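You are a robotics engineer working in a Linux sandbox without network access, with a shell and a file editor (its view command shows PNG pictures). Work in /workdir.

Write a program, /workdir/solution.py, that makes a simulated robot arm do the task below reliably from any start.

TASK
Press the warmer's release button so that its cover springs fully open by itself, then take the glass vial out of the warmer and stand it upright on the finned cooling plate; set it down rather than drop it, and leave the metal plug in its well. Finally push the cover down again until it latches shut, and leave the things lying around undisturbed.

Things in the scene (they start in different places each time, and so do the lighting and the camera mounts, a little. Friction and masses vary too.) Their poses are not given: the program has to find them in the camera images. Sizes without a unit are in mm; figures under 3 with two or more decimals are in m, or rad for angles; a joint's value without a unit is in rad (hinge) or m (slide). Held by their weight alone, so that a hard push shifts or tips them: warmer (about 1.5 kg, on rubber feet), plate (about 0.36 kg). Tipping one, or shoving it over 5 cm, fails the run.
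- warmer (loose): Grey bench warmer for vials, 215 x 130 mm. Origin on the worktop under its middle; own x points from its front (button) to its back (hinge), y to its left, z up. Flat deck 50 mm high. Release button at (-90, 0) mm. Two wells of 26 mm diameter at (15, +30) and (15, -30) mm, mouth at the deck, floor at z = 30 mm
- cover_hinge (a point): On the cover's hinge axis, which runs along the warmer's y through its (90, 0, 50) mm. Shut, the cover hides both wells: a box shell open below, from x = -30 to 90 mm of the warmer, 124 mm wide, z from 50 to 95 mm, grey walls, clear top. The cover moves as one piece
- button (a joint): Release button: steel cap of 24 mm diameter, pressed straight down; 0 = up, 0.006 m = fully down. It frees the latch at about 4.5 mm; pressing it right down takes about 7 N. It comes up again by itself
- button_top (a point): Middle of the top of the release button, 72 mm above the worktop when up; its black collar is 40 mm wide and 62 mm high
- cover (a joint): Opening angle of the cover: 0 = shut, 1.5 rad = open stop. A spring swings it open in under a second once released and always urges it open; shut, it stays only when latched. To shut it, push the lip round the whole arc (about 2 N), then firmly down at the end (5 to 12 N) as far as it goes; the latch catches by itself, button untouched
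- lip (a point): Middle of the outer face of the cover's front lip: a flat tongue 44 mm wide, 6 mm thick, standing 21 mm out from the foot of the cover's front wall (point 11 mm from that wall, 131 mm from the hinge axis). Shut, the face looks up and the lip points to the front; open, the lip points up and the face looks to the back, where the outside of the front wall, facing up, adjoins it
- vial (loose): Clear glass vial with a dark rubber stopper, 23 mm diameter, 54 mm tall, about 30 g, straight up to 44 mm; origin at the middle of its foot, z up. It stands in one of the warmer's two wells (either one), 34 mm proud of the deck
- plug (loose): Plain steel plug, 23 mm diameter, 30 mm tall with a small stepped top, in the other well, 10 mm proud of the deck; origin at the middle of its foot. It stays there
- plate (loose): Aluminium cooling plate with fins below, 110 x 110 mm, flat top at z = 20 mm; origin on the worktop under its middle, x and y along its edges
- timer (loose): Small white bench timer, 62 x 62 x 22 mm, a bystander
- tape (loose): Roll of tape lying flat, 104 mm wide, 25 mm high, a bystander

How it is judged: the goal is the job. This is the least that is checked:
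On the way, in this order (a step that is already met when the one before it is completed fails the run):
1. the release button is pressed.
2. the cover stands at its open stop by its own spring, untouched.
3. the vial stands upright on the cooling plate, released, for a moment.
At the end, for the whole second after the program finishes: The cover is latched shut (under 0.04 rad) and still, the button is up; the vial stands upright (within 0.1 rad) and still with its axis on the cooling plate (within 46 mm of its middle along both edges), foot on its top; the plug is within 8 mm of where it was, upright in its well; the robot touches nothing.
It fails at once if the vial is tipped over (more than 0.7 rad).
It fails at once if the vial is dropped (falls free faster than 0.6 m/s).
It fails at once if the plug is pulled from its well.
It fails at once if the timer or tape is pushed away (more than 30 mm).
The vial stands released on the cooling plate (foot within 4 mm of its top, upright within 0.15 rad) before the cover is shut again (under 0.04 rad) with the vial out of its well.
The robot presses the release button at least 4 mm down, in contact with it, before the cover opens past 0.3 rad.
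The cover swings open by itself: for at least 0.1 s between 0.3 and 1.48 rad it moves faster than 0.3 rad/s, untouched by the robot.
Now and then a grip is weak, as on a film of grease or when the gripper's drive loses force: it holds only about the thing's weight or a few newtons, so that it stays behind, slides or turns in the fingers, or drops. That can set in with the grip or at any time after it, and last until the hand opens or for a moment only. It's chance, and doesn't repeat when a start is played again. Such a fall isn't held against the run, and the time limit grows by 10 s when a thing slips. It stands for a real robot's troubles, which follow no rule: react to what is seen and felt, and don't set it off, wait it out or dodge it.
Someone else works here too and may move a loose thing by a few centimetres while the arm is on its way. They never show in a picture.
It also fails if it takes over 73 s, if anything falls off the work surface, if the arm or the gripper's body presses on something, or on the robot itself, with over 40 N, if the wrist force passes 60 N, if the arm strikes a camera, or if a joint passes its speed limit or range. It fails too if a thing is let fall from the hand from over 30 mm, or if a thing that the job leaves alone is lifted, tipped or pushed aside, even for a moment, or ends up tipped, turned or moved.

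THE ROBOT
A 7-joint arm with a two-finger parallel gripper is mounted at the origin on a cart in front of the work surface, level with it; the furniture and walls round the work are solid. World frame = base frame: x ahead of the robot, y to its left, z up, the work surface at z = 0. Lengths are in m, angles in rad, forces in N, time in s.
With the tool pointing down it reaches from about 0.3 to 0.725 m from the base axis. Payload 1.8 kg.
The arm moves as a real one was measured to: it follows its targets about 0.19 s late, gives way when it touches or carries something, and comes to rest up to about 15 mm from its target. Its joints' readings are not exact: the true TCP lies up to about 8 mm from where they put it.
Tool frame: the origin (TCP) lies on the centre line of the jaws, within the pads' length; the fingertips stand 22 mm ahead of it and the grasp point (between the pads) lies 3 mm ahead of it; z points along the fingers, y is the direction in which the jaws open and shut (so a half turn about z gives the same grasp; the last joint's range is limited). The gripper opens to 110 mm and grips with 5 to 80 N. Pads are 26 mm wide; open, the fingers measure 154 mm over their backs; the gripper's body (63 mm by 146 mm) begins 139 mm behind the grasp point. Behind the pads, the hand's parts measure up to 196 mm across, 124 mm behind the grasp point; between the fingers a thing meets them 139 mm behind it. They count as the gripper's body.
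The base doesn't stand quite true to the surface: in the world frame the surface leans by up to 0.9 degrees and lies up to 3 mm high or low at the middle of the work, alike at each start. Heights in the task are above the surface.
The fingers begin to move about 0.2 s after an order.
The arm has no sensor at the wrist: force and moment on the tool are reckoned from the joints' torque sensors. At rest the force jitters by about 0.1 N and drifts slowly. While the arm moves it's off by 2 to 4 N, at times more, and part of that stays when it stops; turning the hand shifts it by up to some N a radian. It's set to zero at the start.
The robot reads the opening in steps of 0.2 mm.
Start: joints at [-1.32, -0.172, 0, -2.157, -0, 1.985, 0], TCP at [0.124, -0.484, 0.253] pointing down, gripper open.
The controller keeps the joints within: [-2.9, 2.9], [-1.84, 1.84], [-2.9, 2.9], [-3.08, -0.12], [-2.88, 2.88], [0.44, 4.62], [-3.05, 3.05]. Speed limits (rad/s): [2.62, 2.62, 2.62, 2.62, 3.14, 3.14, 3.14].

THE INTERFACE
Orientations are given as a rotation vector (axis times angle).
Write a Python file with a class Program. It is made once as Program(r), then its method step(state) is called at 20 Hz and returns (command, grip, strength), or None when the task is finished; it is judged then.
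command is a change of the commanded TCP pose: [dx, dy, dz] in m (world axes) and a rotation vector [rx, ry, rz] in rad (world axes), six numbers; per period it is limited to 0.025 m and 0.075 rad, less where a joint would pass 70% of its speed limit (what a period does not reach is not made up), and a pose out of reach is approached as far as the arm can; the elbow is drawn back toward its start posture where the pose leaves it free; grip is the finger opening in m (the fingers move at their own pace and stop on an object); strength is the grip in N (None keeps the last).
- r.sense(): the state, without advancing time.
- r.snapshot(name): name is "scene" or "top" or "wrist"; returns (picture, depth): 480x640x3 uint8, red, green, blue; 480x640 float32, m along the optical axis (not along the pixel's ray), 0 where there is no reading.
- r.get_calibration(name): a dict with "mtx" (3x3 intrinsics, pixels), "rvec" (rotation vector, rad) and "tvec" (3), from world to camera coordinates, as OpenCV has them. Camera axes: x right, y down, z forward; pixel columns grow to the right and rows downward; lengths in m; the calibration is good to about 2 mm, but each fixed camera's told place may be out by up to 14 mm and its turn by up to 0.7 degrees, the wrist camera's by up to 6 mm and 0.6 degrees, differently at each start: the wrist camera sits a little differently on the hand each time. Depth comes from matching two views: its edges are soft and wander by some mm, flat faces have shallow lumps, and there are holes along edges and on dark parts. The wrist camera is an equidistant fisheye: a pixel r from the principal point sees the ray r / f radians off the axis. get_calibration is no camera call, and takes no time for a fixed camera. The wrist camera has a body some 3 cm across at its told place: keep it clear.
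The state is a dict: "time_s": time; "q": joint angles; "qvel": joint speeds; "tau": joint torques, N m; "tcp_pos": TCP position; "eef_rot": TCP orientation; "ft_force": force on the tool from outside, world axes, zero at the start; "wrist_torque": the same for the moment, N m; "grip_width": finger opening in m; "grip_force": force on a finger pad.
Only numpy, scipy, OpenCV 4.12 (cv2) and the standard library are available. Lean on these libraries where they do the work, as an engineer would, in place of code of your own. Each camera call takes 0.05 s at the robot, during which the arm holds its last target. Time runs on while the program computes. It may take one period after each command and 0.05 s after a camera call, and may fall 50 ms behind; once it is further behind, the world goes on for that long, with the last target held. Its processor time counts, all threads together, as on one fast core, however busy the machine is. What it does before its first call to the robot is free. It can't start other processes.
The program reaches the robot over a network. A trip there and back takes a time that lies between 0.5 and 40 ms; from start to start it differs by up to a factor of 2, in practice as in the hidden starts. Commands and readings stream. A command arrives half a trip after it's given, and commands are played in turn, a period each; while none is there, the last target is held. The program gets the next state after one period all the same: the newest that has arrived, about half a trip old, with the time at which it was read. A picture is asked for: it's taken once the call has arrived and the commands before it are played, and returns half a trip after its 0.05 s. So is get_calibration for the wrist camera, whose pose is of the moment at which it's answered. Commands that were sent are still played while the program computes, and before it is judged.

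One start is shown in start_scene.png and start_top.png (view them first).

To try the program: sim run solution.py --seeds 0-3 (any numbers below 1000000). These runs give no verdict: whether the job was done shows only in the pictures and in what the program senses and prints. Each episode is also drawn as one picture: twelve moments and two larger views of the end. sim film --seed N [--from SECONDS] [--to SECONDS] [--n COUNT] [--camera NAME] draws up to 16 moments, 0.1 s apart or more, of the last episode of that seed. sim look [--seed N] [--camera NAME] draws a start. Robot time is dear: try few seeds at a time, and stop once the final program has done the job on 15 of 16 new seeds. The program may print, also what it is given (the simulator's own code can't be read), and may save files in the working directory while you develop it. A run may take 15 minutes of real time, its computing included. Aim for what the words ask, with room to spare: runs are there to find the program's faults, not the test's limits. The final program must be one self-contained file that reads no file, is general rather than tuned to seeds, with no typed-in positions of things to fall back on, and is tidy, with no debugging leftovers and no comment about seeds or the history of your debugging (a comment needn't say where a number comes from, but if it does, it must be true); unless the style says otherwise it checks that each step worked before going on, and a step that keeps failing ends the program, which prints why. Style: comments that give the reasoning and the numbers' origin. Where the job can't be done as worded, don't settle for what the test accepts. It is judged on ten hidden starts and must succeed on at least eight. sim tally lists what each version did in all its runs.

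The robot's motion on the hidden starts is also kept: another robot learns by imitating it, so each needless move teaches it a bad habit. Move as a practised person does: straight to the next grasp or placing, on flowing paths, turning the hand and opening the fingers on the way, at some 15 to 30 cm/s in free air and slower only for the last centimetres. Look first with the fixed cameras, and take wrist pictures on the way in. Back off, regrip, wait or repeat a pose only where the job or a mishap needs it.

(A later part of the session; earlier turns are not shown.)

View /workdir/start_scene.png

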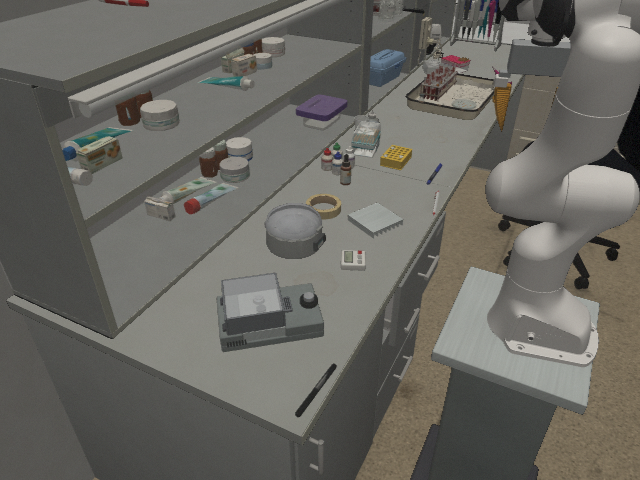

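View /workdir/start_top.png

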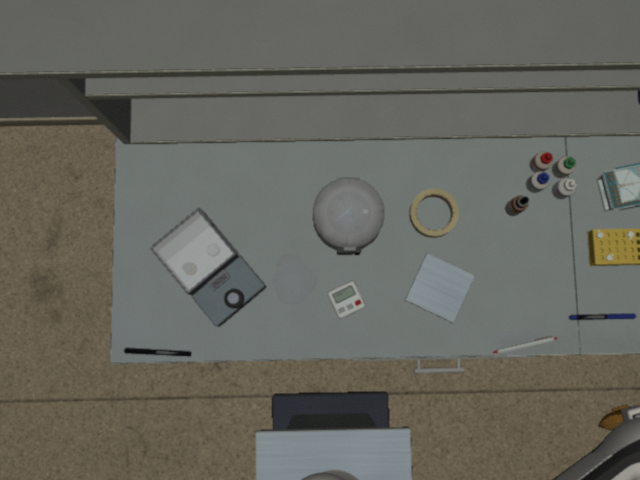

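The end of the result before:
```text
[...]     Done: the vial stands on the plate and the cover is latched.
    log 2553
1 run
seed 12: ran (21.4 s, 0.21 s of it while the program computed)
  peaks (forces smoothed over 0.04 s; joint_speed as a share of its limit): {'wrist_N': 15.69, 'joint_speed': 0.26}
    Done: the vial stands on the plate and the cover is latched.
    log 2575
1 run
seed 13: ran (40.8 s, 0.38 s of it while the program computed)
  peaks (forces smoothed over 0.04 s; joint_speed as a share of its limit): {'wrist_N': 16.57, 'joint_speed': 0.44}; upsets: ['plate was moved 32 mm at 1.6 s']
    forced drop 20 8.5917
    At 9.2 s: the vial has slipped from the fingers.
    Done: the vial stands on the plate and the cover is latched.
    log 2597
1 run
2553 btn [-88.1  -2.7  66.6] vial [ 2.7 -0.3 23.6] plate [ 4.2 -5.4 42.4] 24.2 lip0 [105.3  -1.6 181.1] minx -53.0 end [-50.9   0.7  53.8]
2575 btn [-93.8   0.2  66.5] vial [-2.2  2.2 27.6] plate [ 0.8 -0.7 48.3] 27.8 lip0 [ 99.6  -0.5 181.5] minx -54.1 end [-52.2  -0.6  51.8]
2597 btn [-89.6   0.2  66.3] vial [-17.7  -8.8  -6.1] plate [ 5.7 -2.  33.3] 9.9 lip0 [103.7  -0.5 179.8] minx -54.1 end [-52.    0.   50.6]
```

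```bash
cd /workdir; sed -n '1,70p;160,470p' solution.py; awk 'length>100{print FILENAME": "FNR": "length}' solution.py
```

```bash
cd /workdir; sed -n '470,$p' solution.py
```

```text
"""Open the warmer, stand its vial on the cooling plate, and shut the warmer again.

The top camera gives the first, rough places of the warmer and the plate. Every approach is
then corrected by wrist pictures taken on the way in: they measure the thing against the hand
itself, so the errors of the joints and of the fixed cameras drop out, and a thing that somebody
has moved is noticed. Presses and the set-down end on the felt force.

Lengths are in m. Sizes of things and of the hand come from the task description, unless they
are said to be measured.
"""
from collections import deque, namedtuple

import cv2
import numpy as np
from scipy.interpolate import BSpline
from scipy.ndimage import map_coordinates
from scipy.optimize import least_squares
from scipy.spatial.transform import Rotation

norm = np.linalg.norm
UP = np.array([0.0, 0.0, 1.0])

# The hand. Paths are planned for the middle of the fingertips.
TIP = 0.022                          # fingertips ahead of the TCP
PAD = 0.013                          # half the pads' width
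DOWN = np.diag([1.0, -1.0, -1.0])    # fingers down, jaws along a thing's y, camera on its +x side
JAWS_CLEAR = 0.052                   # 14 mm either side of the vial, and well short of the plug
GRIP_FORCE = 25.0                    # N; ample for 30 g

# The motion.
PERIOD = 0.05
CRUISE = 0.26                        # m/s in free air
ACCEL, BRAKE = 0.8, 0.5              # m/s^2; ACCEL also bounds the pull in a bend
ARM_DELAY, ARM_LAG = 0.17, 0.06      # s; dead time and time constant, matched to logged motions
# s; further lag per speed outward, sideways and upward, fitted to logged motions
EXTRA_LAG = np.array([[0.080, 0.0, -0.025], [0.0, 0.0, 0.0], [-0.022, 0.0, 0.050]])
CRASH_FORCE = 35.0                   # N, in free air; turning the hand was seen to add up to 15
TRIES = 5
BENCH_DEPTH = 0.73                   # x at which reach ends; the shelves begin just beyond

# The warmer, in its own frame.
BUTTON_X, BUTTON_Z = -0.090, 0.072
HINGE_X, DECK_Z = 0.090, 0.050
WALL_R, LIP_R = 0.120, 0.141         # cover's front wall and the lip's edge, from the hinge
LIP_THICK = 0.006
OPEN_ANGLE = 1.5
LEAN = 0.3                           # rad; at the open lip this draws the wrist 10 cm off the shelves
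WELL_X, WELL_Y, WELL_FLOOR = 0.015, 0.030, 0.030
PLATE_Z = 0.020
VIAL_HEIGHT, VIAL_WIDTH = 0.054, 0.023
GRIP_HEIGHT = 0.027                  # tips above the vial's foot: 7 mm over the deck

# Things are recognised by their level faces: middle along x, length, width, height.
Face = namedtuple("Face", "x length width z")
WARMER_SHUT = (Face(0.030, 0.120, 0.124, 0.095), Face(0.0, 0.215, 0.130, DECK_Z))
# Open, the cover's front wall lies on top and its back wall prolongs the deck.
WARMER_OPEN = (Face(0.104, 0.045, 0.124, 0.1713), Face(0.013, 0.241, 0.130, DECK_Z))
PLATE = (Face(0.0, 0.110, 0.110, PLATE_Z),)

# Where the vial is: the middle of its foot, and the direction from there to the stopper.
Vial = namedtuple("Vial", "foot axis")


class Failure(Exception):
    """The job can't go on; the text says why."""


def about_z(angle):
    return Rotation.from_rotvec(angle * UP).as_matrix()

    x = np.zeros(6)
    for reach in (16, 6, 3):
        pixels, ahead, outside = (camera.project(points + 0.001 * d, pose(x))
                                  for d in (0, along, outward))
        normal = (ahead - pixels)[:, ::-1] * (1, -1)
        normal *= (np.sign(((outside - pixels) * normal).sum(1)) / norm(normal, axis=1))[:, None]
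        steps = np.arange(-reach, reach, 0.25)
        within, before, after = (
            map_coordinates(blue, (pixels[:, None] + (steps + o)[:, None] * normal[:, None]).T[::-1],
                            order=1).T for o in (-3, -1, 1))
        rise = after - before
        if reach > 3:                # while far off, prefer edges that rise out of the dark pad
            rise /= within + 10
        edges = pixels + steps[rise.argmax(1)][:, None] * normal
        fit = least_squares(misfit, x, args=(edges, normal), loss="soft_l1", f_scale=0.5,
                            x_scale=0.003)
        x = fit.x
    if np.median(abs(fit.fun[:-6])) > 1.0:
        print("The fingers' outline is unclear; the wrist camera's told pose is used.")
        return told
    return pose(x)


class View:
    """One depth picture, as heights above the worktop seen in that same picture."""

    HIDDEN = 9.0                     # stands for the height where there is no reading, or the hand

    def __init__(self, camera, pose, snapshot, hand=None, opening=0.0):
        self.camera, self.pose, self.hand = camera, pose, hand
        picture, depth = (image[::2, ::2] for image in snapshot)
        points = (camera.rays * depth[..., None]) @ pose.R.T + pose.p
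        good = depth > 0
        self.points = points[good]
        if hand is not None:
            local = hand.local(points)
            between = (abs(local[..., 1]) < opening / 2 - 0.004) & (local[..., 2] > -0.08)
            own = good & (abs(local[..., 0]) < 0.04) & (local[..., 2] < 0.006) & ~between
            good &= cv2.dilate(own.astype(np.uint8), np.ones((7, 7))) == 0    # with its soft edge
        bench = good & (points[..., 0] > 0.25) & (points[..., 0] < BENCH_DEPTH)
        self.table = self.fit_worktop(points[bench][::7])
        local = self.table.local(points)
        self.bench, self.brightness = local[bench], picture[bench].mean(1)
        # Off the bench nothing counts as a thing: the lowest shelf is as high as the plate.
        self.height = np.where(good, local[..., 2] * bench, self.HIDDEN).astype(np.float32)

    @staticmethod
    def fit_worktop(points):
        """Plane through the low points, shedding outliers step by step."""
        points = points[abs(points[:, 2]) < 0.04]
        if len(points) < 200:
            raise Failure("the worktop is not in view")
        A, z = np.c_[points[:, :2], np.ones(len(points))], points[:, 2]
        plane = np.array([0, 0, np.median(z)])
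        for band in (0.012, 0.008, 0.005, 0.004):
            near = abs(z - A @ plane) < band
            plane = np.linalg.lstsq(A[near], z[near], rcond=None)[0]
        return Frame(turned(np.eye(3), [plane[1], -plane[0], 0]), plane[2] * UP)

    def on_table(self, point, yaw):
        x, y, _ = self.table.local(point)
        return Frame(self.table.R @ about_z(yaw), self.table(x, y, 0))

    def relief(self, frame, z, nx, ny, cell):
        """For a level grid at height z: how far above it each cell's line of sight ends.

        About 0: a face is there. Below: the camera sees through, so none is. Above: hidden.
        """
        x, y = np.meshgrid(np.arange(-nx, nx + 1) * cell, np.arange(-ny, ny + 1) * cell)
        grid = np.dstack([x, y, np.full_like(x, z)]) @ frame.R.T + frame.p
        pixels = (self.camera.project(grid, self.pose) / 2).astype(np.float32)
        return cv2.remap(self.height, pixels, None, cv2.INTER_NEAREST, borderValue=self.HIDDEN) - z

    def match(self, faces, frame, reach, turns, cell):
        """The pose near `frame` at which the faces cover most cells at their heights, fewest
        see-through cells, and end where the seen faces end. Hidden cells count for nothing."""
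        rim = 0.012
        m = int(reach / cell)
        n = m + int((max(np.hypot(abs(f.x) + f.length / 2, f.width / 2) for f in faces) + rim) / cell)
        votes = []
        for face in faces:
            above = self.relief(frame, face.z, n, n, cell)
            votes.append(np.where(above < 0.012, np.clip((above + 0.008) / 0.003, -1, 1), 0))

        def summed(image, face, margin):
            size = [2 * int(side / 2 / cell + margin / cell) + 1 for side in (face.length, face.width)]
            return cv2.boxFilter(image, -1, size, normalize=False)

        results = []
        for turn in turns:
            R, score = about_z(turn), 0
            for face, vote in zip(faces, votes):
                shift = n + R[:2, :2] @ (face.x / cell - n, -n)
                vote = cv2.warpAffine(vote, np.c_[R[:2, :2], shift], vote.shape,
                                      flags=cv2.INTER_LINEAR | cv2.WARP_INVERSE_MAP)
                present = np.maximum(vote, 0)
                score = score + summed(vote + present, face, 0) - summed(present, face, rim)
            score = cv2.GaussianBlur(score, (0, 0), 1.2)[n - m:n + m + 1, n - m:n + m + 1]
            _, best, _, (i, j) = cv2.minMaxLoc(score)
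            results.append((best, turn, (i - m) * cell, (j - m) * cell))
        _, turn, x, y = max(results)
        R = frame.R @ about_z(turn)
        return Frame(R, frame.p + R @ (x, y, 0))

    def shares(self, face, frame):
        """The shares of a face that are seen to be there, and seen to be missing."""
        cell = 0.003
        above = self.relief(Frame(frame.R, frame(face.x, 0, 0)), face.z,
                            int(face.length / 2 / cell) - 1, int(face.width / 2 / cell) - 1, cell)
        return np.mean(abs(above) < 0.008), np.mean(above < -0.008)

    def find(self, faces, guess=None):
        """Pose of the thing with these faces: near a guess, or anywhere in reach. Else None."""
        if guess is None:
            frame = self.match(faces, self.on_table(np.array([0.3, 0, 0]), 0), 0.5,
                               np.arange(-np.pi, np.pi, 0.13), 0.006)
        else:
            frame = self.on_table(guess.p, guess.yaw)
        frame = self.match(faces, frame, 0.07, np.linspace(-0.3, 0.3, 13), 0.004)
        frame = self.match(faces, frame, 0.006, np.linspace(-0.04, 0.04, 9), 0.0012)
        there, missing = np.transpose([self.shares(face, frame) for face in faces])
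        return frame if there[0] > 0.4 and missing.max() < 0.2 else None

    def find_standing_vial(self, near, floor, reach):
        """A vial that stands at height `floor` near a point, by its stopper's top. Else None."""
        stopper = Face(0.0, 0.016, 0.016, floor + VIAL_HEIGHT)
        frame = self.match([stopper], self.on_table(near, 0), reach, [0], 0.002)
        local = frame.local(self.points)
        top = local[(norm(local[:, :2], axis=1) < 0.02) & (abs(local[:, 2] - stopper.z) < 0.005)]
        if len(top) < 15 or not all(0.010 < side < 0.029 for side in np.ptp(top[:, :2], axis=0)):
            return None
        return Vial(frame(*top[:, :2].mean(0), np.median(top[:, 2]) - VIAL_HEIGHT), frame.R[:, 2])

    def find_fallen_vial(self, near):
        """The vial, standing or lying on whatever it fell on; the nearest such thing. Else None.

        An opening with a 33 mm disc wipes narrow things off the height map and leaves their
        floor. Of these things the vial is told by its size and its dark stopper.
        """
        cell, size = 0.003, 400
        inside = (abs(self.bench[:, :2] - near[:2]) < cell * (size / 2 - 1)).all(1)
        points, brightness = self.bench[inside], self.brightness[inside]
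        cells = tuple(((points[:, :2] - near[:2]) / cell + size / 2).astype(int).T)
        tops = np.full((size, size), -1, np.float32)
        np.maximum.at(tops, cells, points[:, 2].astype(np.float32))
        disc = cv2.getStructuringElement(cv2.MORPH_ELLIPSE, (11, 11))
        lowest = cv2.erode(np.where(tops > -1, tops, self.HIDDEN), disc)
        floors = cv2.dilate(np.where(tops > -1, lowest, -1), disc)
        raised = cv2.morphologyEx((tops - floors > 0.014).astype(np.uint8), cv2.MORPH_CLOSE,
                                  np.ones((3, 3)))
        _, labels, stats, _ = cv2.connectedComponentsWithStats(raised)
        labels = np.where(points[:, 2] - floors[cells] > 0.014, labels[cells], 0)
        dark = 0.75 * np.median(self.brightness)
        found = []
        for label in np.flatnonzero((stats[:, 4] > 20) & (stats[:, 4] < 250)):
            mine = labels == label
            if mine.sum() < 30:
                continue
            top = np.percentile(points[mine, 2], 90)
            tall = top - floors[cells][mine].min()
            mine &= points[:, 2] > top - 0.009
            ridge, shade = points[mine, :2], brightness[mine]
            middle = ridge.mean(0)
            directions = np.linalg.svd(ridge - middle, full_matrices=False)[2]
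            spread = (ridge - middle) @ directions.T
            low, high = np.percentile(spread, (1, 99), axis=0)
            length, width = high - low
            # A piece of something larger, cut off by the view, can pass for a vial. So it must be
            # seen from above, and with lower ground in sight around it.
            around = self.relief(self.on_table(self.table(*middle, 0), 0), top, 12, 12, cell)
            if norm(middle - self.pose.p[:2]) > 0.7 * self.pose.p[2] or np.mean(around < -0.012) < 0.4:
                continue
            if length < 0.03 and abs(tall - VIAL_HEIGHT) < 0.008 and np.median(shade) < dark:
                found.append(self.find_standing_vial(self.table(*middle, 0), top - VIAL_HEIGHT, 0.02))
            elif 0.044 < length < 0.062 and 0.014 < width < 0.027:
                ends = (np.median(shade[spread[:, 0] < low[0] + 0.006]),
                        np.median(shade[spread[:, 0] > high[0] - 0.006]))
                if min(ends) < min(dark, 0.8 * max(ends)):
                    axis = self.table.R[:, :2] @ directions[0] * np.sign(ends[0] - ends[1])
                    centre = self.table(*(middle + (low + high) / 2 @ directions), top - VIAL_WIDTH / 2)
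                    found.append(Vial(centre - axis * VIAL_HEIGHT / 2, axis))
        return min(filter(None, found), key=lambda vial: norm(vial.foot - near), default=None)

    def held_vial(self):
        """The upright vial between the pads, in the fingertip frame, by its stopper. Else None."""
        local = self.hand.local(self.points)
        local = local[(abs(local[:, 0]) < 0.03) & (abs(local[:, 1]) < 0.005)
                      & (local[:, 2] > -0.06) & (local[:, 2] < 0.006)]
        if len(local) < 30:
            return None
        middle = np.median(local[local[:, 2] < np.percentile(local[:, 2], 10) + 0.008], axis=0)
        top = local[norm(local - middle, axis=1) < 0.006]
        # The pads only let it turn about the jaws' axis. Small slopes are the depth's lumps.
        slope = np.polyfit(top[:, 0], top[:, 2], 1)[0] if len(top) > 20 else 0.0
        axis = unit(np.array([slope if abs(slope) > 0.15 else 0.0, 0, -1]))
        return Vial(middle - axis * VIAL_HEIGHT, axis)


# ---------------------------------------------------------------------------------- moving

class Path:
    """A smooth curve guided by a polygon, with the speed that its bends and its end allow."""

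    SAMPLES = 150

    def __init__(self, points, speed, end_speed, gentle):
        degree = min(2, len(points) - 1)
        knots = np.r_[[0] * degree, np.linspace(0, 1, len(points) - degree + 1), [1] * degree]
        self.u = np.linspace(0, 1, self.SAMPLES)
        self.at = BSpline(knots, np.array(points), degree)
        chords = np.diff(self.at(self.u), axis=0)
        lengths = norm(chords, axis=1) + 1e-9
        self.s = np.r_[0, np.cumsum(lengths)]
        bend = norm(np.diff(chords / lengths[:, None], axis=0), axis=1) / lengths[1:]
        squared = np.r_[speed ** 2, np.minimum(speed ** 2, ACCEL / (bend + 1e-9)), end_speed ** 2]
        if gentle:                   # ease in, so that the arm has settled when it arrives
            squared = np.minimum(squared, (max(end_speed, 0.025) + 2.5 * (self.s[-1] - self.s)) ** 2)
        # No point may be passed faster than allows braking for every later one.
        ramp = 2 * BRAKE * self.s
        self.speed = np.sqrt(np.maximum(np.minimum.accumulate((squared + ramp)[::-1])[::-1] - ramp, 0))


class Arm:
    """Makes the fingertips follow `goal`. Its motions are generators that yield once a period.

    The arm ends up some mm off its commands. That error is what remains between its readings
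    and a plain lag model fed with the commands, and it is taken off the next ones. In contact
    the correction is held, as it would otherwise build up force.
    """

    def __init__(self, state):
        self.state, self.hand = state, tip_frame(state)
        self.goal = Frame(self.hand.R, self.hand.p)
        self.speed, self.velocity, self.lead = 0.0, np.zeros(3), np.zeros(3)
        self.sinking = 0.0
        self.opening = state["grip_width"]
        self.model = Frame(self.hand.R, state["tcp_pos"])
        self.sent = deque([(-np.inf, self.model)], maxlen=20)
        self.error = np.zeros(6)
        self.held_until = 0.0
        self.forces = deque([state["ft_force"]], maxlen=8)

    @property
    def time(self):
        return self.state["time_s"]

    def update(self, state):
        before, height = self.time, self.hand.p[2]
        self.state, self.hand = state, tip_frame(state)
        self.sinking = (height - self.hand.p[2]) / max(self.time - before, PERIOD)
        self.forces.append(state["ft_force"])
        pieces, was = 3, self.model.p
        span = (self.time - before) / pieces
        share = 1 - np.exp(-span / ARM_LAG)
        for t in before + span * (np.arange(pieces) + 0.5) - ARM_DELAY:
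            target = next((pose for when, pose in reversed(self.sent) if when <= t), self.sent[0][1])
            self.model = Frame(turned(self.model.R, share * turn_between(self.model.R, target.R)),
                               self.model.p + share * (target.p - self.model.p))
        if self.time >= self.held_until:
            if norm(state["ft_force"]) > CRASH_FORCE:
                raise Failure("the hand has run into something")
            behind = self.extra_lag((self.model.p - was) / max(self.time - before, PERIOD))
            error = np.r_[state["tcp_pos"] + behind - self.model.p,
                          turn_between(self.model.R, self.hand.R)]
            self.error += 0.22 * (error - self.error)
            self.error = np.r_[limited(self.error[:3], 0.02), limited(self.error[3:], 0.06)]

    def extra_lag(self, velocity):
        outward = about_z(np.arctan2(self.hand.p[1], self.hand.p[0]))
        return outward @ EXTRA_LAG @ outward.T @ velocity

    def command(self):
        last = self.sent[-1][1]
        self.lead += 0.6 * (self.extra_lag(self.velocity) - self.lead)
        self.velocity = np.zeros(3)  # unless the next period's motion sets it again
        move = limited(self.goal(0, 0, -TIP) + self.lead - self.error[:3] - last.p, 0.0245)
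        turn = limited(turn_between(last.R, turned(self.goal.R, -self.error[3:])), 0.07)
        self.sent.append((self.time, Frame(turned(last.R, turn), last.p + move)))
        return np.r_[move, turn], self.opening, GRIP_FORCE

    def hold_correction(self, seconds=0.35):
        self.held_until = self.time + seconds

    def within(self, x, y, z):
        """Whether the fingertips are this near their goal along the hand's axes."""
        return (abs(self.goal.local(self.hand.p)) < (x, y, z)).all()

    def lift_force(self, samples=2):
        return np.mean([force[2] for force in self.forces][-samples:])

    def glide(self, route, attitude, speed=CRUISE, end_speed=0.0, gentle=True,
              events=(), abort=None):
        """Follow a curve, turning to `attitude()` on the way. False if `abort()` cut it short.

        `route()` gives the guiding points from the latest estimates. Each event (distance left,
        action) is called on the way, mostly to take a picture; the curve is then laid anew and
        the step between old and new is blended out.
        """
        start, events = self.goal.p, list(events)
        path = Path([start, *route()], speed, end_speed, gentle)
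        u, slack, due = 0.0, np.zeros(3), False
        while u < 1 or norm(slack) > 0.001:
            if abort and abort():
                return False
            done = np.interp(u, path.u, path.s)
            left = path.s[-1] - done
            was_due = due
            if due:
                events.pop(0)[1]()
                path = Path([start, *route()], speed, end_speed, gentle)
                slack = self.goal.p - path.at(u)
solution.py: 47: 102
solution.py: 168: 101
solution.py: 238: 102
solution.py: 245: 103
solution.py: 330: 103
solution.py: 333: 102
solution.py: 339: 104
solution.py: 376: 101
solution.py: 379: 103
solution.py: 415: 101
solution.py: 697: 101
solution.py: 758: 101
solution.py: 801: 110
solution.py: 808: 104
solution.py: 847: 101
solution.py: 856: 101
solution.py: 936: 102
```

```text
                slack = self.goal.p - path.at(u)
                done = np.interp(u, path.u, path.s)
                left = path.s[-1] - done
            allowed = np.interp(done + self.speed * PERIOD / 2, path.s, path.speed)
            # A large correction slows the approach, so that it is made before arriving.
            allowed = min(allowed, 0.04 * left / (norm(slack) + 1e-6))
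            self.speed = max(min(allowed, self.speed + ACCEL * PERIOD), 0.015)
            # A picture halts the commands for a period; the strides around it make up for that.
            due = bool(events) and left <= events[0][0]
            stride = self.speed * PERIOD * (1.5 if due or was_due else 1)
            u = np.interp(done + stride, path.s, path.u)
            slack -= limited(0.3 * slack, 0.12 * PERIOD)
            share = min(1.0, stride / max(0.85 * left, 1e-6))
            turn = limited(share * turn_between(self.goal.R, attitude()), 1.1 * PERIOD)
            self.goal = Frame(turned(self.goal.R, turn), path.at(u) + slack)
            self.velocity = unit(path.at(u, 1)) * self.speed
            yield
        for _, action in events:
            action()
        self.speed = end_speed
        return True

    def press(self, direction, speed, travel, felt):
        """Push on until `felt()`, at most by `travel`. Returns whether it was felt."""
        for _ in range(int(travel / speed / PERIOD)):
            if felt():
                break
            self.hold_correction()
            self.velocity = direction * speed
            self.goal = Frame(self.goal.R, self.goal.p + self.velocity * PERIOD)
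            yield
        self.speed = 0.0
        return felt()

    def unload(self):
        """Take back the part of the goal that lies inside the thing pressed on."""
        self.hold_correction(0.45)
        self.goal = Frame(self.goal.R, np.r_[self.goal.p[:2], max(self.goal.p[2], self.hand.p[2])])
        self.speed = 0.0

    def swing(self, point, attitude, rate=0.85):
        """Go straight to a pose, taking the time that the turn needs at `rate` rad/s."""
        start, turn = self.goal, turn_between(self.goal.R, attitude)
        steps = int(max(norm(turn) / rate, norm(point - start.p) / 0.15, 0.4) / PERIOD)
        for share in 0.5 - 0.5 * np.cos(np.pi * np.arange(1, steps + 1) / steps):
            self.goal = Frame(turned(start.R, share * turn), start.p + share * (point - start.p))
            yield
        self.speed = 0.0

    def rise(self, height):
        self.unload()
        end, attitude = self.goal.p + height * UP, self.goal.R
        yield from self.glide(lambda: [end], lambda: attitude, gentle=False)
        yield from self.wait(ARM_DELAY + ARM_LAG)

    def wait(self, seconds, until=lambda: False):
        end = self.time + seconds
        while self.time < end - 1e-3 and not until():
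            yield
        return until()


# ---------------------------------------------------------------------------------- the job

def fingertips_on_lip(angle):
    """Fingertips' (x, z) in the warmer's frame while they hold the cover at this angle.

    Their 26 mm wide edge lies across the notch between the lip and the front wall. Its nearer
    corner is kept off the wall, since a push there would shove the warmer: by 9 mm at first, by
    4 mm at the end, where the arm was measured to swing some 5 mm wide, toward the button's
    collar. At first the edge's front corner bears on the lip, later the lip's rim bears on the
    edge. The hand's lean fades as the cover comes down.
    """
    slant = angle * (1 + LEAN / OPEN_ANGLE)
    corner = WALL_R + 0.004 + 0.005 * angle / OPEN_ANGLE
    out = corner + PAD * abs(np.cos(slant))
    over = LIP_THICK + min(PAD * np.sin(slant),
                           (LIP_R - corner) * abs(np.tan(slant)) - PAD * np.sin(slant))
    return (HINGE_X - out * np.cos(angle) + over * np.sin(angle),
            DECK_Z + out * np.sin(angle) + over * np.cos(angle))


def facing_out(point, up):
    """Fingers down and the camera away from the base: the middle of the last joint's range."""
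    side = unit(np.cross(up, point * (1, 1, 0)))
    return np.c_[np.cross(side, up), side, up] @ DOWN


class Program:
    def __init__(self, r):
        self.r = r
        self.arm = Arm(r.sense())
        self.wrist = self.mount = None           # the wrist camera and its pose on the hand
        self.warmer = self.plate = self.clutter = None
        self.vial = self.held = None             # in the world, and in the fingertip frame
        self.seen = self.cover_open = False      # what the last look has confirmed
        self.job = self.run()

    def step(self, state):
        try:
            self.arm.update(state)
            next(self.job)
        except StopIteration:
            print("Done: the vial stands on the plate and the cover is latched.")
            return None
        except Failure as reason:
            print(f"Stopped at {state['time_s']:.1f} s: {reason}.")
            return None
        return self.arm.command()

    def run(self):
        self.survey()
        yield
        yield from self.insist(self.open_cover, "the cover does not spring open")
        yield from self.insist(self.move_vial, "the vial can't be stood on the plate")
        yield from self.insist(self.shut_cover, "the cover does not latch")

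    def insist(self, action, complaint):
        """Run a step until it has worked, which it tells by returning no trouble."""
        for _ in range(TRIES):
            trouble = yield from action()
            if trouble is None:
                return
            print(f"At {self.arm.time:.1f} s: {trouble}.")
        raise Failure(f"{complaint} ({TRIES} tries)")

    # ------------------------------------------------------------------ looking

    def survey(self):
        """Calibrate the wrist camera and find the warmer and the plate from above."""
        self.wrist = Camera(self.r.get_calibration("wrist"), fisheye=True)
        self.mount = calibrate_mount(self.wrist, self.r.snapshot("wrist")[0], self.arm.state)
        top = Camera(self.r.get_calibration("top"), fisheye=False)
        for _ in range(TRIES):
            view = View(top, top.pose, self.r.snapshot("top"))
            self.warmer, self.plate = view.find(WARMER_SHUT), view.find(PLATE)
            if self.warmer and self.plate:
                break
        else:
            raise Failure(f"the {'plate' if self.warmer else 'warmer'} is not found")
        # The top camera's height is less sure than the worktop's, which lies near z = 0.
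        self.warmer.p[2] = self.plate.p[2] = 0.0
        # Whatever else stands on the bench, for keeping clear of it.
        things = view.bench[(view.bench[:, 2] > 0.01) & (view.bench[:, 2] < 0.2)]
        self.clutter = things[(abs(self.warmer.local(things)[:, :2]) > (0.125, 0.085)).any(1)]

    def tallest_between(self, start, end, margin):
        way = np.linspace(start[:2], end[:2], 20)
        near = (norm(self.clutter[:, None, :2] - way, axis=2) < margin).any(1)
        return np.max(self.clutter[near, 2], initial=0.0)

    def look(self):
        """A wrist view. It is taken 0.058 s (measured) before the reading that follows it."""
        before = self.r.sense()
        snapshot = self.r.snapshot("wrist")
        after = self.r.sense()
        share = np.clip(1 - 0.058 / max(after["time_s"] - before["time_s"], 1e-3), 0, 1)
        a, b = tip_frame(before), tip_frame(after)
        hand = Frame(turned(a.R, share * turn_between(a.R, b.R)), a.p + share * (b.p - a.p))
        return View(self.wrist, Frame(hand.R @ self.mount.R, hand(*self.mount.p)), snapshot,
                    hand, before["grip_width"])

    def see_warmer(self, faces):
        found = self.look().find(faces, self.warmer)
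        self.warmer, self.seen = found or self.warmer, found is not None

    def see_vial(self, anywhere=False):
        """Look for the vial in the wells and, once it has been out of them, around as well."""
        view = self.look()
        warmer = view.find(WARMER_OPEN, self.warmer)
        self.warmer, self.cover_open = warmer or self.warmer, warmer is not None
        vial = view.find_standing_vial(self.warmer(WELL_X, 0, 0), WELL_FLOOR, WELL_Y + 0.035)
        if vial is None and anywhere:
            vial = view.find_fallen_vial(self.vial.foot)
        self.vial, self.seen = vial or self.vial, vial is not None
        return view

    def see_plate(self, upright):
        """Update the plate's place and, for an upright vial, how it now sits in the fingers."""
        view = self.look()
        found = view.find(PLATE, self.plate)
        self.plate, self.seen = found or self.plate, self.seen or found is not None
        if upright:
            self.held = view.held_vial() or self.held

    def vial_in_well(self):
        x, y, z = self.warmer.local(self.vial.foot)
        return abs(x - WELL_X) < 0.04 and abs(y) < WELL_Y + 0.04 and abs(z - WELL_FLOOR) < 0.008

    def vial_on_plate(self):
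        x, y, z = self.plate.local(self.vial.foot)
        return self.vial.axis[2] > 0.9 and max(abs(x), abs(y)) < 0.038 and abs(z - PLATE_Z) < 0.008

    def grip_is_firm(self):
        return self.arm.state["grip_force"] > 0.6 * GRIP_FORCE

    def holding(self):
        """Empty, the pads meet. On the vial they flex, and were seen to read from 11 to 22 mm."""
        return 0.005 < self.arm.state["grip_width"] < VIAL_WIDTH + 0.004

    # ------------------------------------------------------------------ opening the cover

    def open_cover(self):
        arm = self.arm

        def over_button(height):
            return self.warmer(BUTTON_X, 0, BUTTON_Z + height)

        def attitude():
            return self.warmer.R @ DOWN

        # From afar the way bulges outward, as the arm can't pass nearer than 0.3 m to its base.
        start, bulge = arm.goal.p, []
        if norm(over_button(0) - start) > 0.3:
            middle = (start + over_button(0.1)) / 2
            bulge = [np.r_[unit(middle[:2]) * max(norm(middle[:2]), 0.42), middle[2]]]
        arm.opening, self.seen = 0.0, True
        yield from arm.glide(
            lambda: [*bulge, over_button(0.075), over_button(0.03), over_button(0.008)],
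            attitude, end_speed=0.04, abort=lambda: not self.seen,
            events=[(left, lambda: self.see_warmer(WARMER_SHUT)) for left in (0.11, 0.025)])
        if not self.seen:
            yield from arm.rise(0.08)
            return "the shut warmer is not seen from the hand"

        # The button bottoms at 7 N. The arm lags, so the force still grows after the stop.
        rest = arm.lift_force(8)
        yield from arm.press(-self.warmer.R[:, 2], 0.04, 0.06, lambda: arm.lift_force() - rest > 8.5)
        yield from arm.wait(0.1)
        arm.unload()
        yield from arm.glide(lambda: [over_button(0.035)], attitude, end_speed=0.1)
        for _ in range(6):           # the cover needs up to a second to get out of the way
            self.see_vial()
            if self.seen:
                return None
            yield from arm.wait(0.15)
        return "the vial is not in sight after pressing the button"

    # ------------------------------------------------------------------ moving the vial

    def move_vial(self):
        if not self.seen:
            yield from self.search()
            if self.vial_on_plate():
                yield from self.arm.rise(0.02)
                return None
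        if self.vial.axis[2] > 0.9:
            steps = self.pick_standing, self.carry, self.set_down
        else:
            steps = self.pick_lying, self.carry, self.turn_upright, self.set_down
        for step in steps:
            trouble = yield from step()
            if trouble:
                self.seen = False
                return trouble
        return None

    def search(self):
        """After a mishap: let go and find the vial, still in its well or else at rest elsewhere."""
        arm = self.arm
        arm.opening = JAWS_CLEAR
        yield from arm.wait(0.45)
        self.see_vial()
        if self.seen:
            return
        yield from arm.rise(max(0.15 - arm.hand.p[2], 0.01))
        # From 0.42 m off the base and 0.2 m up, the camera sees about the bench's whole depth.
        lookouts = [np.r_[0.42 * unit(point[:2]), 0.2]
                    for point in (arm.hand.p, self.plate.p, self.warmer.p)]
        for lookout in [None, *lookouts]:
            if lookout is not None:
                yield from arm.swing(lookout, facing_out(lookout, UP))
                yield from arm.wait(0.3)
            for _ in range(8):
                before = self.vial
                view = self.see_vial(anywhere=True)
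                if not self.seen:
                    break
                if norm(self.vial.foot - before.foot) < 0.004:
                    self.plate = view.find(PLATE, self.plate) or self.plate
                    return
                yield from arm.wait(0.3)
        raise Failure("the vial is lost")

    def pick_standing(self):
        in_well = self.vial_in_well()

        def attitude():
            # In the warmer the jaws open along the row of wells, which keeps the hand off the cover.
            return self.warmer.R @ DOWN if in_well else facing_out(self.vial.foot, self.vial.axis)

        trouble = yield from self.pick(lambda: self.vial.foot + self.vial.axis * GRIP_HEIGHT,
                                       attitude, in_well)
        self.held = Vial(np.array([0, 0, GRIP_HEIGHT]), -UP)
        return trouble

    def pick_lying(self):
        up = self.plate.R[:, 2]
        if norm(self.vial.foot[:2]) > 0.68 or self.vial.foot[0] > BENCH_DEPTH - 0.08:
            raise Failure("the vial has rolled out of reach")
        # Of the two ways to hold it, take the one with the camera away from the base.
        way = np.sign(self.vial.axis[:2] @ self.vial.foot[:2])

        def attitude():
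            along = way * self.vial.axis
            return np.c_[along, np.cross(up, along), up] @ DOWN

        # Grip the middle of its straight part, the tips 3.5 mm over what it lies on.
        trouble = yield from self.pick(lambda: self.vial.foot + 0.024 * self.vial.axis - 0.008 * up,
                                       attitude, False)
        self.held = Vial(np.array([-way * 0.024, 0, -0.008]), np.array([way, 0, 0]))
        return trouble

    def pick(self, spot, attitude, in_well):
        """Come down on `spot()` with one more look on the way, and close the fingers."""
        arm = self.arm
        start, up = arm.goal.p, -attitude()[:, 2]
        high = start[2] - spot()[2]
        if norm((start - spot())[:2]) > 0.012:
            high = max(high, 0.065)              # the tips then pass 38 mm over a standing vial
        if not in_well:
            yield from arm.swing(spot() + high * up, attitude())
        arm.opening = JAWS_CLEAR
        rest = arm.lift_force()

        def last_look():
            self.see_vial(anywhere=not in_well)
            if not in_well:          # a fallen vial may have come to rest beside something
                arm.opening = VIAL_WIDTH + 0.014

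        arrived = yield from arm.glide(
            lambda: [spot() + height * up for height in (high, min(0.025, high / 2), 0)], attitude, speed=0.2,
            events=[(0.033, last_look)], abort=lambda: not self.seen or arm.lift_force() - rest > 9)
        if not arrived:
            return "the way down to the vial is blocked, or the vial is out of sight"
        if in_well and not self.cover_open:
            return "the cover does not stand at its open stop"
        # The fingers start 0.2 s after the order, by when the hand has come to rest.
        yield from arm.wait(0.6, lambda: arm.within(0.007, 0.003, 0.006) or arm.lift_force() - rest > 6)
        return (yield from self.grip())

    def grip(self):
        arm = self.arm
        arm.opening = 0.0
        yield from arm.wait(0.2)
        arm.hold_correction(1.0)
        firm = yield from arm.wait(0.8, self.grip_is_firm)
        if not self.holding():
            return "the fingers have missed the vial"
        return None if firm else "the grip is weak"

    def place(self, attitude, height):
        """Where the fingertips are when the held vial is at this height over the plate's middle."""
        lying = abs((attitude @ self.held.axis)[2]) < 0.5
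        return (self.plate(0, 0, PLATE_Z + height + lying * VIAL_WIDTH / 2)
                - attitude @ (self.held.foot + lying * self.held.axis * VIAL_HEIGHT / 2))

    def carry(self):
        """Lift the vial straight out and bring it to just over the plate, in one curve."""
        arm = self.arm
        grasp = arm.goal
        start, up = grasp.p, -grasp.R[:, 2]
        upright = self.held.axis[2] < -0.5
        # It passes 28 mm, the most it can slide in the pads, over the button and all else.
        level = (max(BUTTON_Z, self.tallest_between(start, self.plate.p, 0.045))
                 + 0.028 + max(self.held.foot[2], 0.004))
        top = start + up * max(level - start[2], 0.03)
        heading = limited((self.plate.p - start) * (1, 1, 0) / 2, 0.07)

        def attitude():
            # Facing outward keeps the plate in the camera's view. If the vial has turned in the
            # fingers, the hand leans against that.
            R = facing_out(self.plate.p, self.plate.R[:, 2])
            return turned(R, R[:, 1] * np.arcsin(self.held.axis[0])) if upright else R

        def route():
            end = self.place(attitude(), 0.006 if upright else 0.03)
            return [start + 0.01 * up, top, top + heading, np.r_[end[:2], max(level, end[2] + 0.03)],
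                    end + 0.019 * UP, end]

        def weak_at_the_start():
            return not self.grip_is_firm() and norm(arm.hand.p - start) < 0.008

        self.seen = False
        arm.hold_correction(0.5)
        arrived = yield from arm.glide(
            route, attitude, end_speed=0.03, abort=lambda: weak_at_the_start() or not self.holding(),
            events=[(left, lambda: self.see_plate(upright)) for left in (0.12, 0.025)])
        if not arrived:
            if weak_at_the_start():  # better to grip anew here than to lose it on the way
                arm.goal, arm.speed = grasp, 0.0
                yield from arm.wait(0.3)
                return "the grip has gone weak"
            self.vial = Vial(arm.hand.p * (1, 1, 0), self.vial.axis)
            return "the vial has slipped from the fingers"
        if not self.seen:
            raise Failure("the plate is not seen from the hand")
        return None

    def touch_down(self):
        """Lower the hand until the plate is felt.

        In motion the force reading wanders by up to 3 N, so a small force only counts once the
        hand has stalled too. A vial that slides in the pads gives neither: then the travel ends it.
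        """
        arm = self.arm
        rest = arm.lift_force(6)
        yield from arm.press(-self.plate.R[:, 2], 0.035, 0.028,
                             lambda: arm.lift_force() - rest > (2.5 if arm.sinking < 0.01 else 6))
        arm.unload()

    def let_go(self, opening):
        arm = self.arm
        self.vial = Vial(arm.hand(*self.held.foot), arm.hand.R @ self.held.axis)
        arm.opening = opening
        yield from arm.wait(1.0, lambda: arm.state["grip_width"] > VIAL_WIDTH + 0.008)

    def turn_upright(self):
        """Stand up a vial that is held lying, above the plate.

        The hand can't lie level this near the bench. So the vial is laid on the plate and gripped
        anew with the hand leaning 45 degrees over its stopper: half a turn about the fingers'
        own axis then brings it upright. The hand leans sideways, where it is best able to.
        """
        arm = self.arm
        up, outward = self.plate.R[:, 2], facing_out(self.plate.p, self.plate.R[:, 2])
        side = min((outward[:, 1], -outward[:, 1]), key=lambda d: self.tallest_between(
            self.plate.p + 0.12 * d, self.plate.p + 0.25 * d, 0.11))
        along = side * self.held.axis[0]
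        across = np.cross(along, up)
        laying = np.c_[along, across, -up]
        yield from arm.swing(self.place(laying, 0.008), laying)
        yield from arm.wait(0.3)
        yield from self.touch_down()
        yield from self.let_go(VIAL_WIDTH + 0.016)       # loose, but it can't roll away

        # The tips' low corner goes down to the plate, which puts their middle 2 mm under the vial's
        # axis, 20 mm from its foot. The arm strays while it turns, so that is done higher up.
        leaning = turned(laying, np.cross(up, side) * np.pi / 4)
        spot = self.vial.foot + 0.020 * side
        yield from arm.swing(spot + 0.008 * up, leaning, rate=0.5)
        yield from arm.wait(2.0, lambda: arm.within(0.003, 0.003, 0.003))
        yield from self.touch_down()
        trouble = yield from self.grip()
        if trouble:
            return trouble
        self.held = Vial(leaning.T @ (self.vial.foot - arm.hand.p), leaning.T @ side)

        # The half turn goes by way of the camera facing outward, clear of the last joint's limits.
        quarter = leaning[:, 2] * np.pi / 2 * np.sign(leaning[:, 1] @ outward[:, 0])
        halfway, standing = turned(leaning, quarter), turned(leaning, 2 * quarter)
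        yield from arm.swing(spot + 0.035 * up, leaning)
        yield from arm.swing(spot + 0.035 * up, halfway)
        yield from arm.swing(self.place(standing, 0.02), standing)
        yield from arm.swing(self.place(standing, 0.007), standing)
        yield from arm.wait(0.3)
        return None if self.holding() else "the vial has slipped from the fingers"

    def set_down(self):
        arm = self.arm
        yield from self.touch_down()
        yield from self.let_go(JAWS_CLEAR)
        clear, attitude = arm.goal.p + 0.05 * UP, arm.goal.R
        yield from arm.glide(lambda: [clear], lambda: attitude, end_speed=0.2)
        vial = self.look().find_standing_vial(self.vial.foot, PLATE_Z, 0.03)
        self.vial = vial or self.vial
        return None if vial and self.vial_on_plate() else "the vial is not seen standing on the plate"

    # ------------------------------------------------------------------ shutting the cover

    def shut_cover(self):
        arm = self.arm

        def at(x, z):
            return self.warmer(x, 0, z)

        def attitude(lean):
            return turned(self.warmer.R @ DOWN, -lean * self.warmer.R[:, 1])

        def prepare():
            self.see_warmer(WARMER_OPEN)
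            arm.opening = 0.0

        if attitude(0)[:, 2] @ arm.goal.R[:, 2] < 0.9:     # still aslant from standing the vial up
            yield from arm.swing(arm.goal.p + 0.06 * UP, facing_out(arm.goal.p, UP))

        # The fingertips pass 30 mm over the lip's rim and come down 11 mm behind it.
        x, z = np.add(fingertips_on_lip(OPEN_ANGLE), (0.011, 0.001))
        start = arm.goal.p
        self.seen = True
        aside = np.clip(self.warmer.local(start)[1], -0.13, 0.13)
        yield from arm.glide(
            lambda: [start + 0.07 * UP, self.warmer(x - 0.08, aside, z + 0.045),
                     at(x, z + 0.04), at(x, z + 0.012), at(x, z)],
            lambda: attitude(LEAN), events=[(0.095, prepare)], abort=lambda: not self.seen)
        if not self.seen:
            yield from arm.rise(0.04)
            return "the open cover is not seen from the hand"
        yield from arm.wait(0.6, lambda: arm.within(0.01, 0.01, 0.008))
        rest = arm.lift_force(4)
        arc = [at(*fingertips_on_lip(angle)) for angle in np.linspace(OPEN_ANGLE, 0.05, 14)]
        yield from arm.glide(lambda: arc, lambda: attitude(0), speed=0.15, end_speed=0.06)

        # The latch was measured to stick some 12 mm short of shut, up to 15 or even 27 N, and then
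        # to give at once. The arm is a wound spring by then: it is wound slowly, and eased off at
        # the first drop in force, so that it does not slam the cover onto its stop.
        down = -self.warmer.R[:, 2]

        def given():
            shut = self.warmer.local(arm.hand.p)[2] < DECK_Z + LIP_THICK + 0.004
            dropped = max(force[2] for force in arm.forces) - arm.lift_force(1) > 8
            return shut or dropped or arm.lift_force() - rest > 32

        yield from arm.press(down, 0.06, 0.04, lambda: given() or arm.lift_force(1) - rest > 6)
        yield from arm.press(down, 0.025, 0.045, given)
        arm.goal = Frame(arm.goal.R, at(fingertips_on_lip(0)[0], DECK_Z - 0.004))
        yield from arm.wait(0.2)
        yield from arm.press(down, 0.04, 0.015, lambda: arm.lift_force() - rest > 8)   # right home
        yield from arm.rise(0.06)
        self.see_warmer(WARMER_SHUT)
        return None if self.seen else "the cover has come open again"
```

```bash
cd /workdir; python3 - <<'E'
s=open('solution.py').read()
def rep(a,b):
    global s
    assert s.count(a)==1,a
    s=s.replace(a,b)
rep("""has moved is noticed. Presses and the set-down end on the felt force.

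Lengths are in m. Sizes of things and of the hand come from the task description, unless they
are said to be measured.""","""has moved is noticed. Presses and the set-down end on the felt force. A vial that slips is
gripped anew, or searched for, picked up and stood upright again.

Lengths are in m. Sizes of things and of the hand come from the task description. Margins and
thresholds are chosen by hand, unless they are said to be measured.""")
rep("# rad; at the open lip this draws the wrist 10 cm off the shelves","# rad; at the open lip, draws the wrist 10 cm off the shelves")
rep("# Open, the cover's front wall lies on top and its back wall prolongs the deck.","# Turned by 1.5 rad, the cover's front wall lies on top and its back wall prolongs the deck.")
rep("""            lambda: [spot() + height * up for height in (high, min(0.025, high / 2), 0)], attitude, speed=0.2,
            events=[(0.033, last_look)], abort=lambda: not self.seen or arm.lift_force() - rest > 9)
""","""            lambda: [spot() + height * up for height in (high, min(0.025, high / 2), 0)],
            attitude, speed=0.2, events=[(0.033, last_look)],
            abort=lambda: not self.seen or arm.lift_force() - rest > 9)
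""")
rep("""        yield from arm.wait(0.6, lambda: arm.within(0.007, 0.003, 0.006) or arm.lift_force() - rest > 6)
""","""        yield from arm.wait(0.6, lambda: arm.within(0.007, 0.003, 0.006)
                            or arm.lift_force() - rest > 6)
""")
rep("# Grip the middle of its straight part, the tips 3.5 mm over what it lies on.","# Grip near the middle of its straight part, the tips 3.5 mm over what it lies on.")
rep("""            if self.vial_on_plate():
                yield from self.arm.rise(0.02)
""","""            if self.vial_on_plate():
""")
rep("""        pieces, was = 3, self.model.p
""","""        # The model lags toward the command that was sent ARM_DELAY earlier.
        pieces, was = 3, self.model.p
""")
rep("""            self.error += 0.22 *""","""            # Smoothed over some 0.2 s, about the arm's own lag; bounded, lest it wind up.
            self.error += 0.22 *""")
rep("""        move = limited(self.goal(0, 0, -TIP)""","""        # Staying within the controller's step limits keeps `sent` true to what it does.
        move = limited(self.goal(0, 0, -TIP)""")
rep("""            between = (abs""","""            # The hand hides what is behind it; a thing between the jaws is not part of it.
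            between = (abs""")
rep("""        frame = self.match(faces, frame, 0.07,""","""        # Coarsely over the few cm that a thing may have been moved, then finely.
        frame = self.match(faces, frame, 0.07,""")
open('solution.py','w').write(s)
E
sim run solution.py --seeds 200-207 | tee f1.txt | grep -v printed
```

```text
seed 200: ran (20.36 s, 0.06 s of it while the program computed)
  peaks (forces smoothed over 0.04 s; joint_speed as a share of its limit): {'wrist_N': 16.28, 'joint_speed': 0.26}
    Done: the vial stands on the plate and the cover is latched.
seed 201: ran (20.09 s, 0.06 s of it while the program computed)
  peaks (forces smoothed over 0.04 s; joint_speed as a share of its limit): {'wrist_N': 16.09, 'joint_speed': 0.24}
    Done: the vial stands on the plate and the cover is latched.
seed 202: ran (19.72 s, 0.06 s of it while the program computed)
  peaks (forces smoothed over 0.04 s; joint_speed as a share of its limit): {'wrist_N': 16.62, 'joint_speed': 0.27}
    Done: the vial stands on the plate and the cover is latched.
seed 203: ran (20.32 s, 0.06 s of it while the program computed)
  peaks (forces smoothed over 0.04 s; joint_speed as a share of its limit): {'wrist_N': 15.42, 'joint_speed': 0.25}; upsets: ['plate was moved 23 mm at 9.7 s']
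    Done: the vial stands on the plate and the cover is latched.
seed 204: ran (23.46 s, 0.05 s of it while the program computed)
  peaks (forces smoothed over 0.04 s; joint_speed as a share of its limit): {'wrist_N': 16.1, 'joint_speed': 0.28}
    At 7.9 s: the grip has gone weak.
    Done: the vial stands on the plate and the cover is latched.
seed 205: ran (34.28 s, 0.06 s of it while the program computed)
  peaks (forces smoothed over 0.04 s; joint_speed as a share of its limit): {'wrist_N': 21.42, 'joint_speed': 0.25}; upsets: ['plate was moved 21 mm at 2.1 s']
    At 7.7 s: the grip has gone weak.
    At 9.2 s: the grip has gone weak.
    At 21.5 s: the cover has come open again.
    At 27.3 s: the cover has come open again.
    Done: the vial stands on the plate and the cover is latched.
seed 206: ran (21.48 s, 0.06 s of it while the program computed)
  peaks (forces smoothed over 0.04 s; joint_speed as a share of its limit): {'wrist_N': 22.02, 'joint_speed': 0.27}; upsets: ['plate was moved 22 mm at 10.6 s']
    At 7.8 s: the grip has gone weak.
    Done: the vial stands on the plate and the cover is latched.
seed 207: ran (20.89 s, 0.06 s of it while the program computed)
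  peaks (forces smoothed over 0.04 s; joint_speed as a share of its limit): {'wrist_N': 21.85, 'joint_speed': 0.27}; upsets: ['plate was moved 16 mm at 1.4 s']
    Done: the vial stands on the plate and the cover is latched.
seed 200 drawn, picture: /workdir/pics/film_62_200.png
seed 201 drawn, picture: /workdir/pics/film_62_201.png
seed 202 drawn, picture: /workdir/pics/film_62_202.png
seed 203 drawn, picture: /workdir/pics/film_62_203.png
seed 204 drawn, picture: /workdir/pics/film_62_204.png
seed 205 drawn, picture: /workdir/pics/film_62_205.png
seed 206 drawn, picture: /workdir/pics/film_62_206.png
seed 207 drawn, picture: /workdir/pics/film_62_207.png
8 run
```

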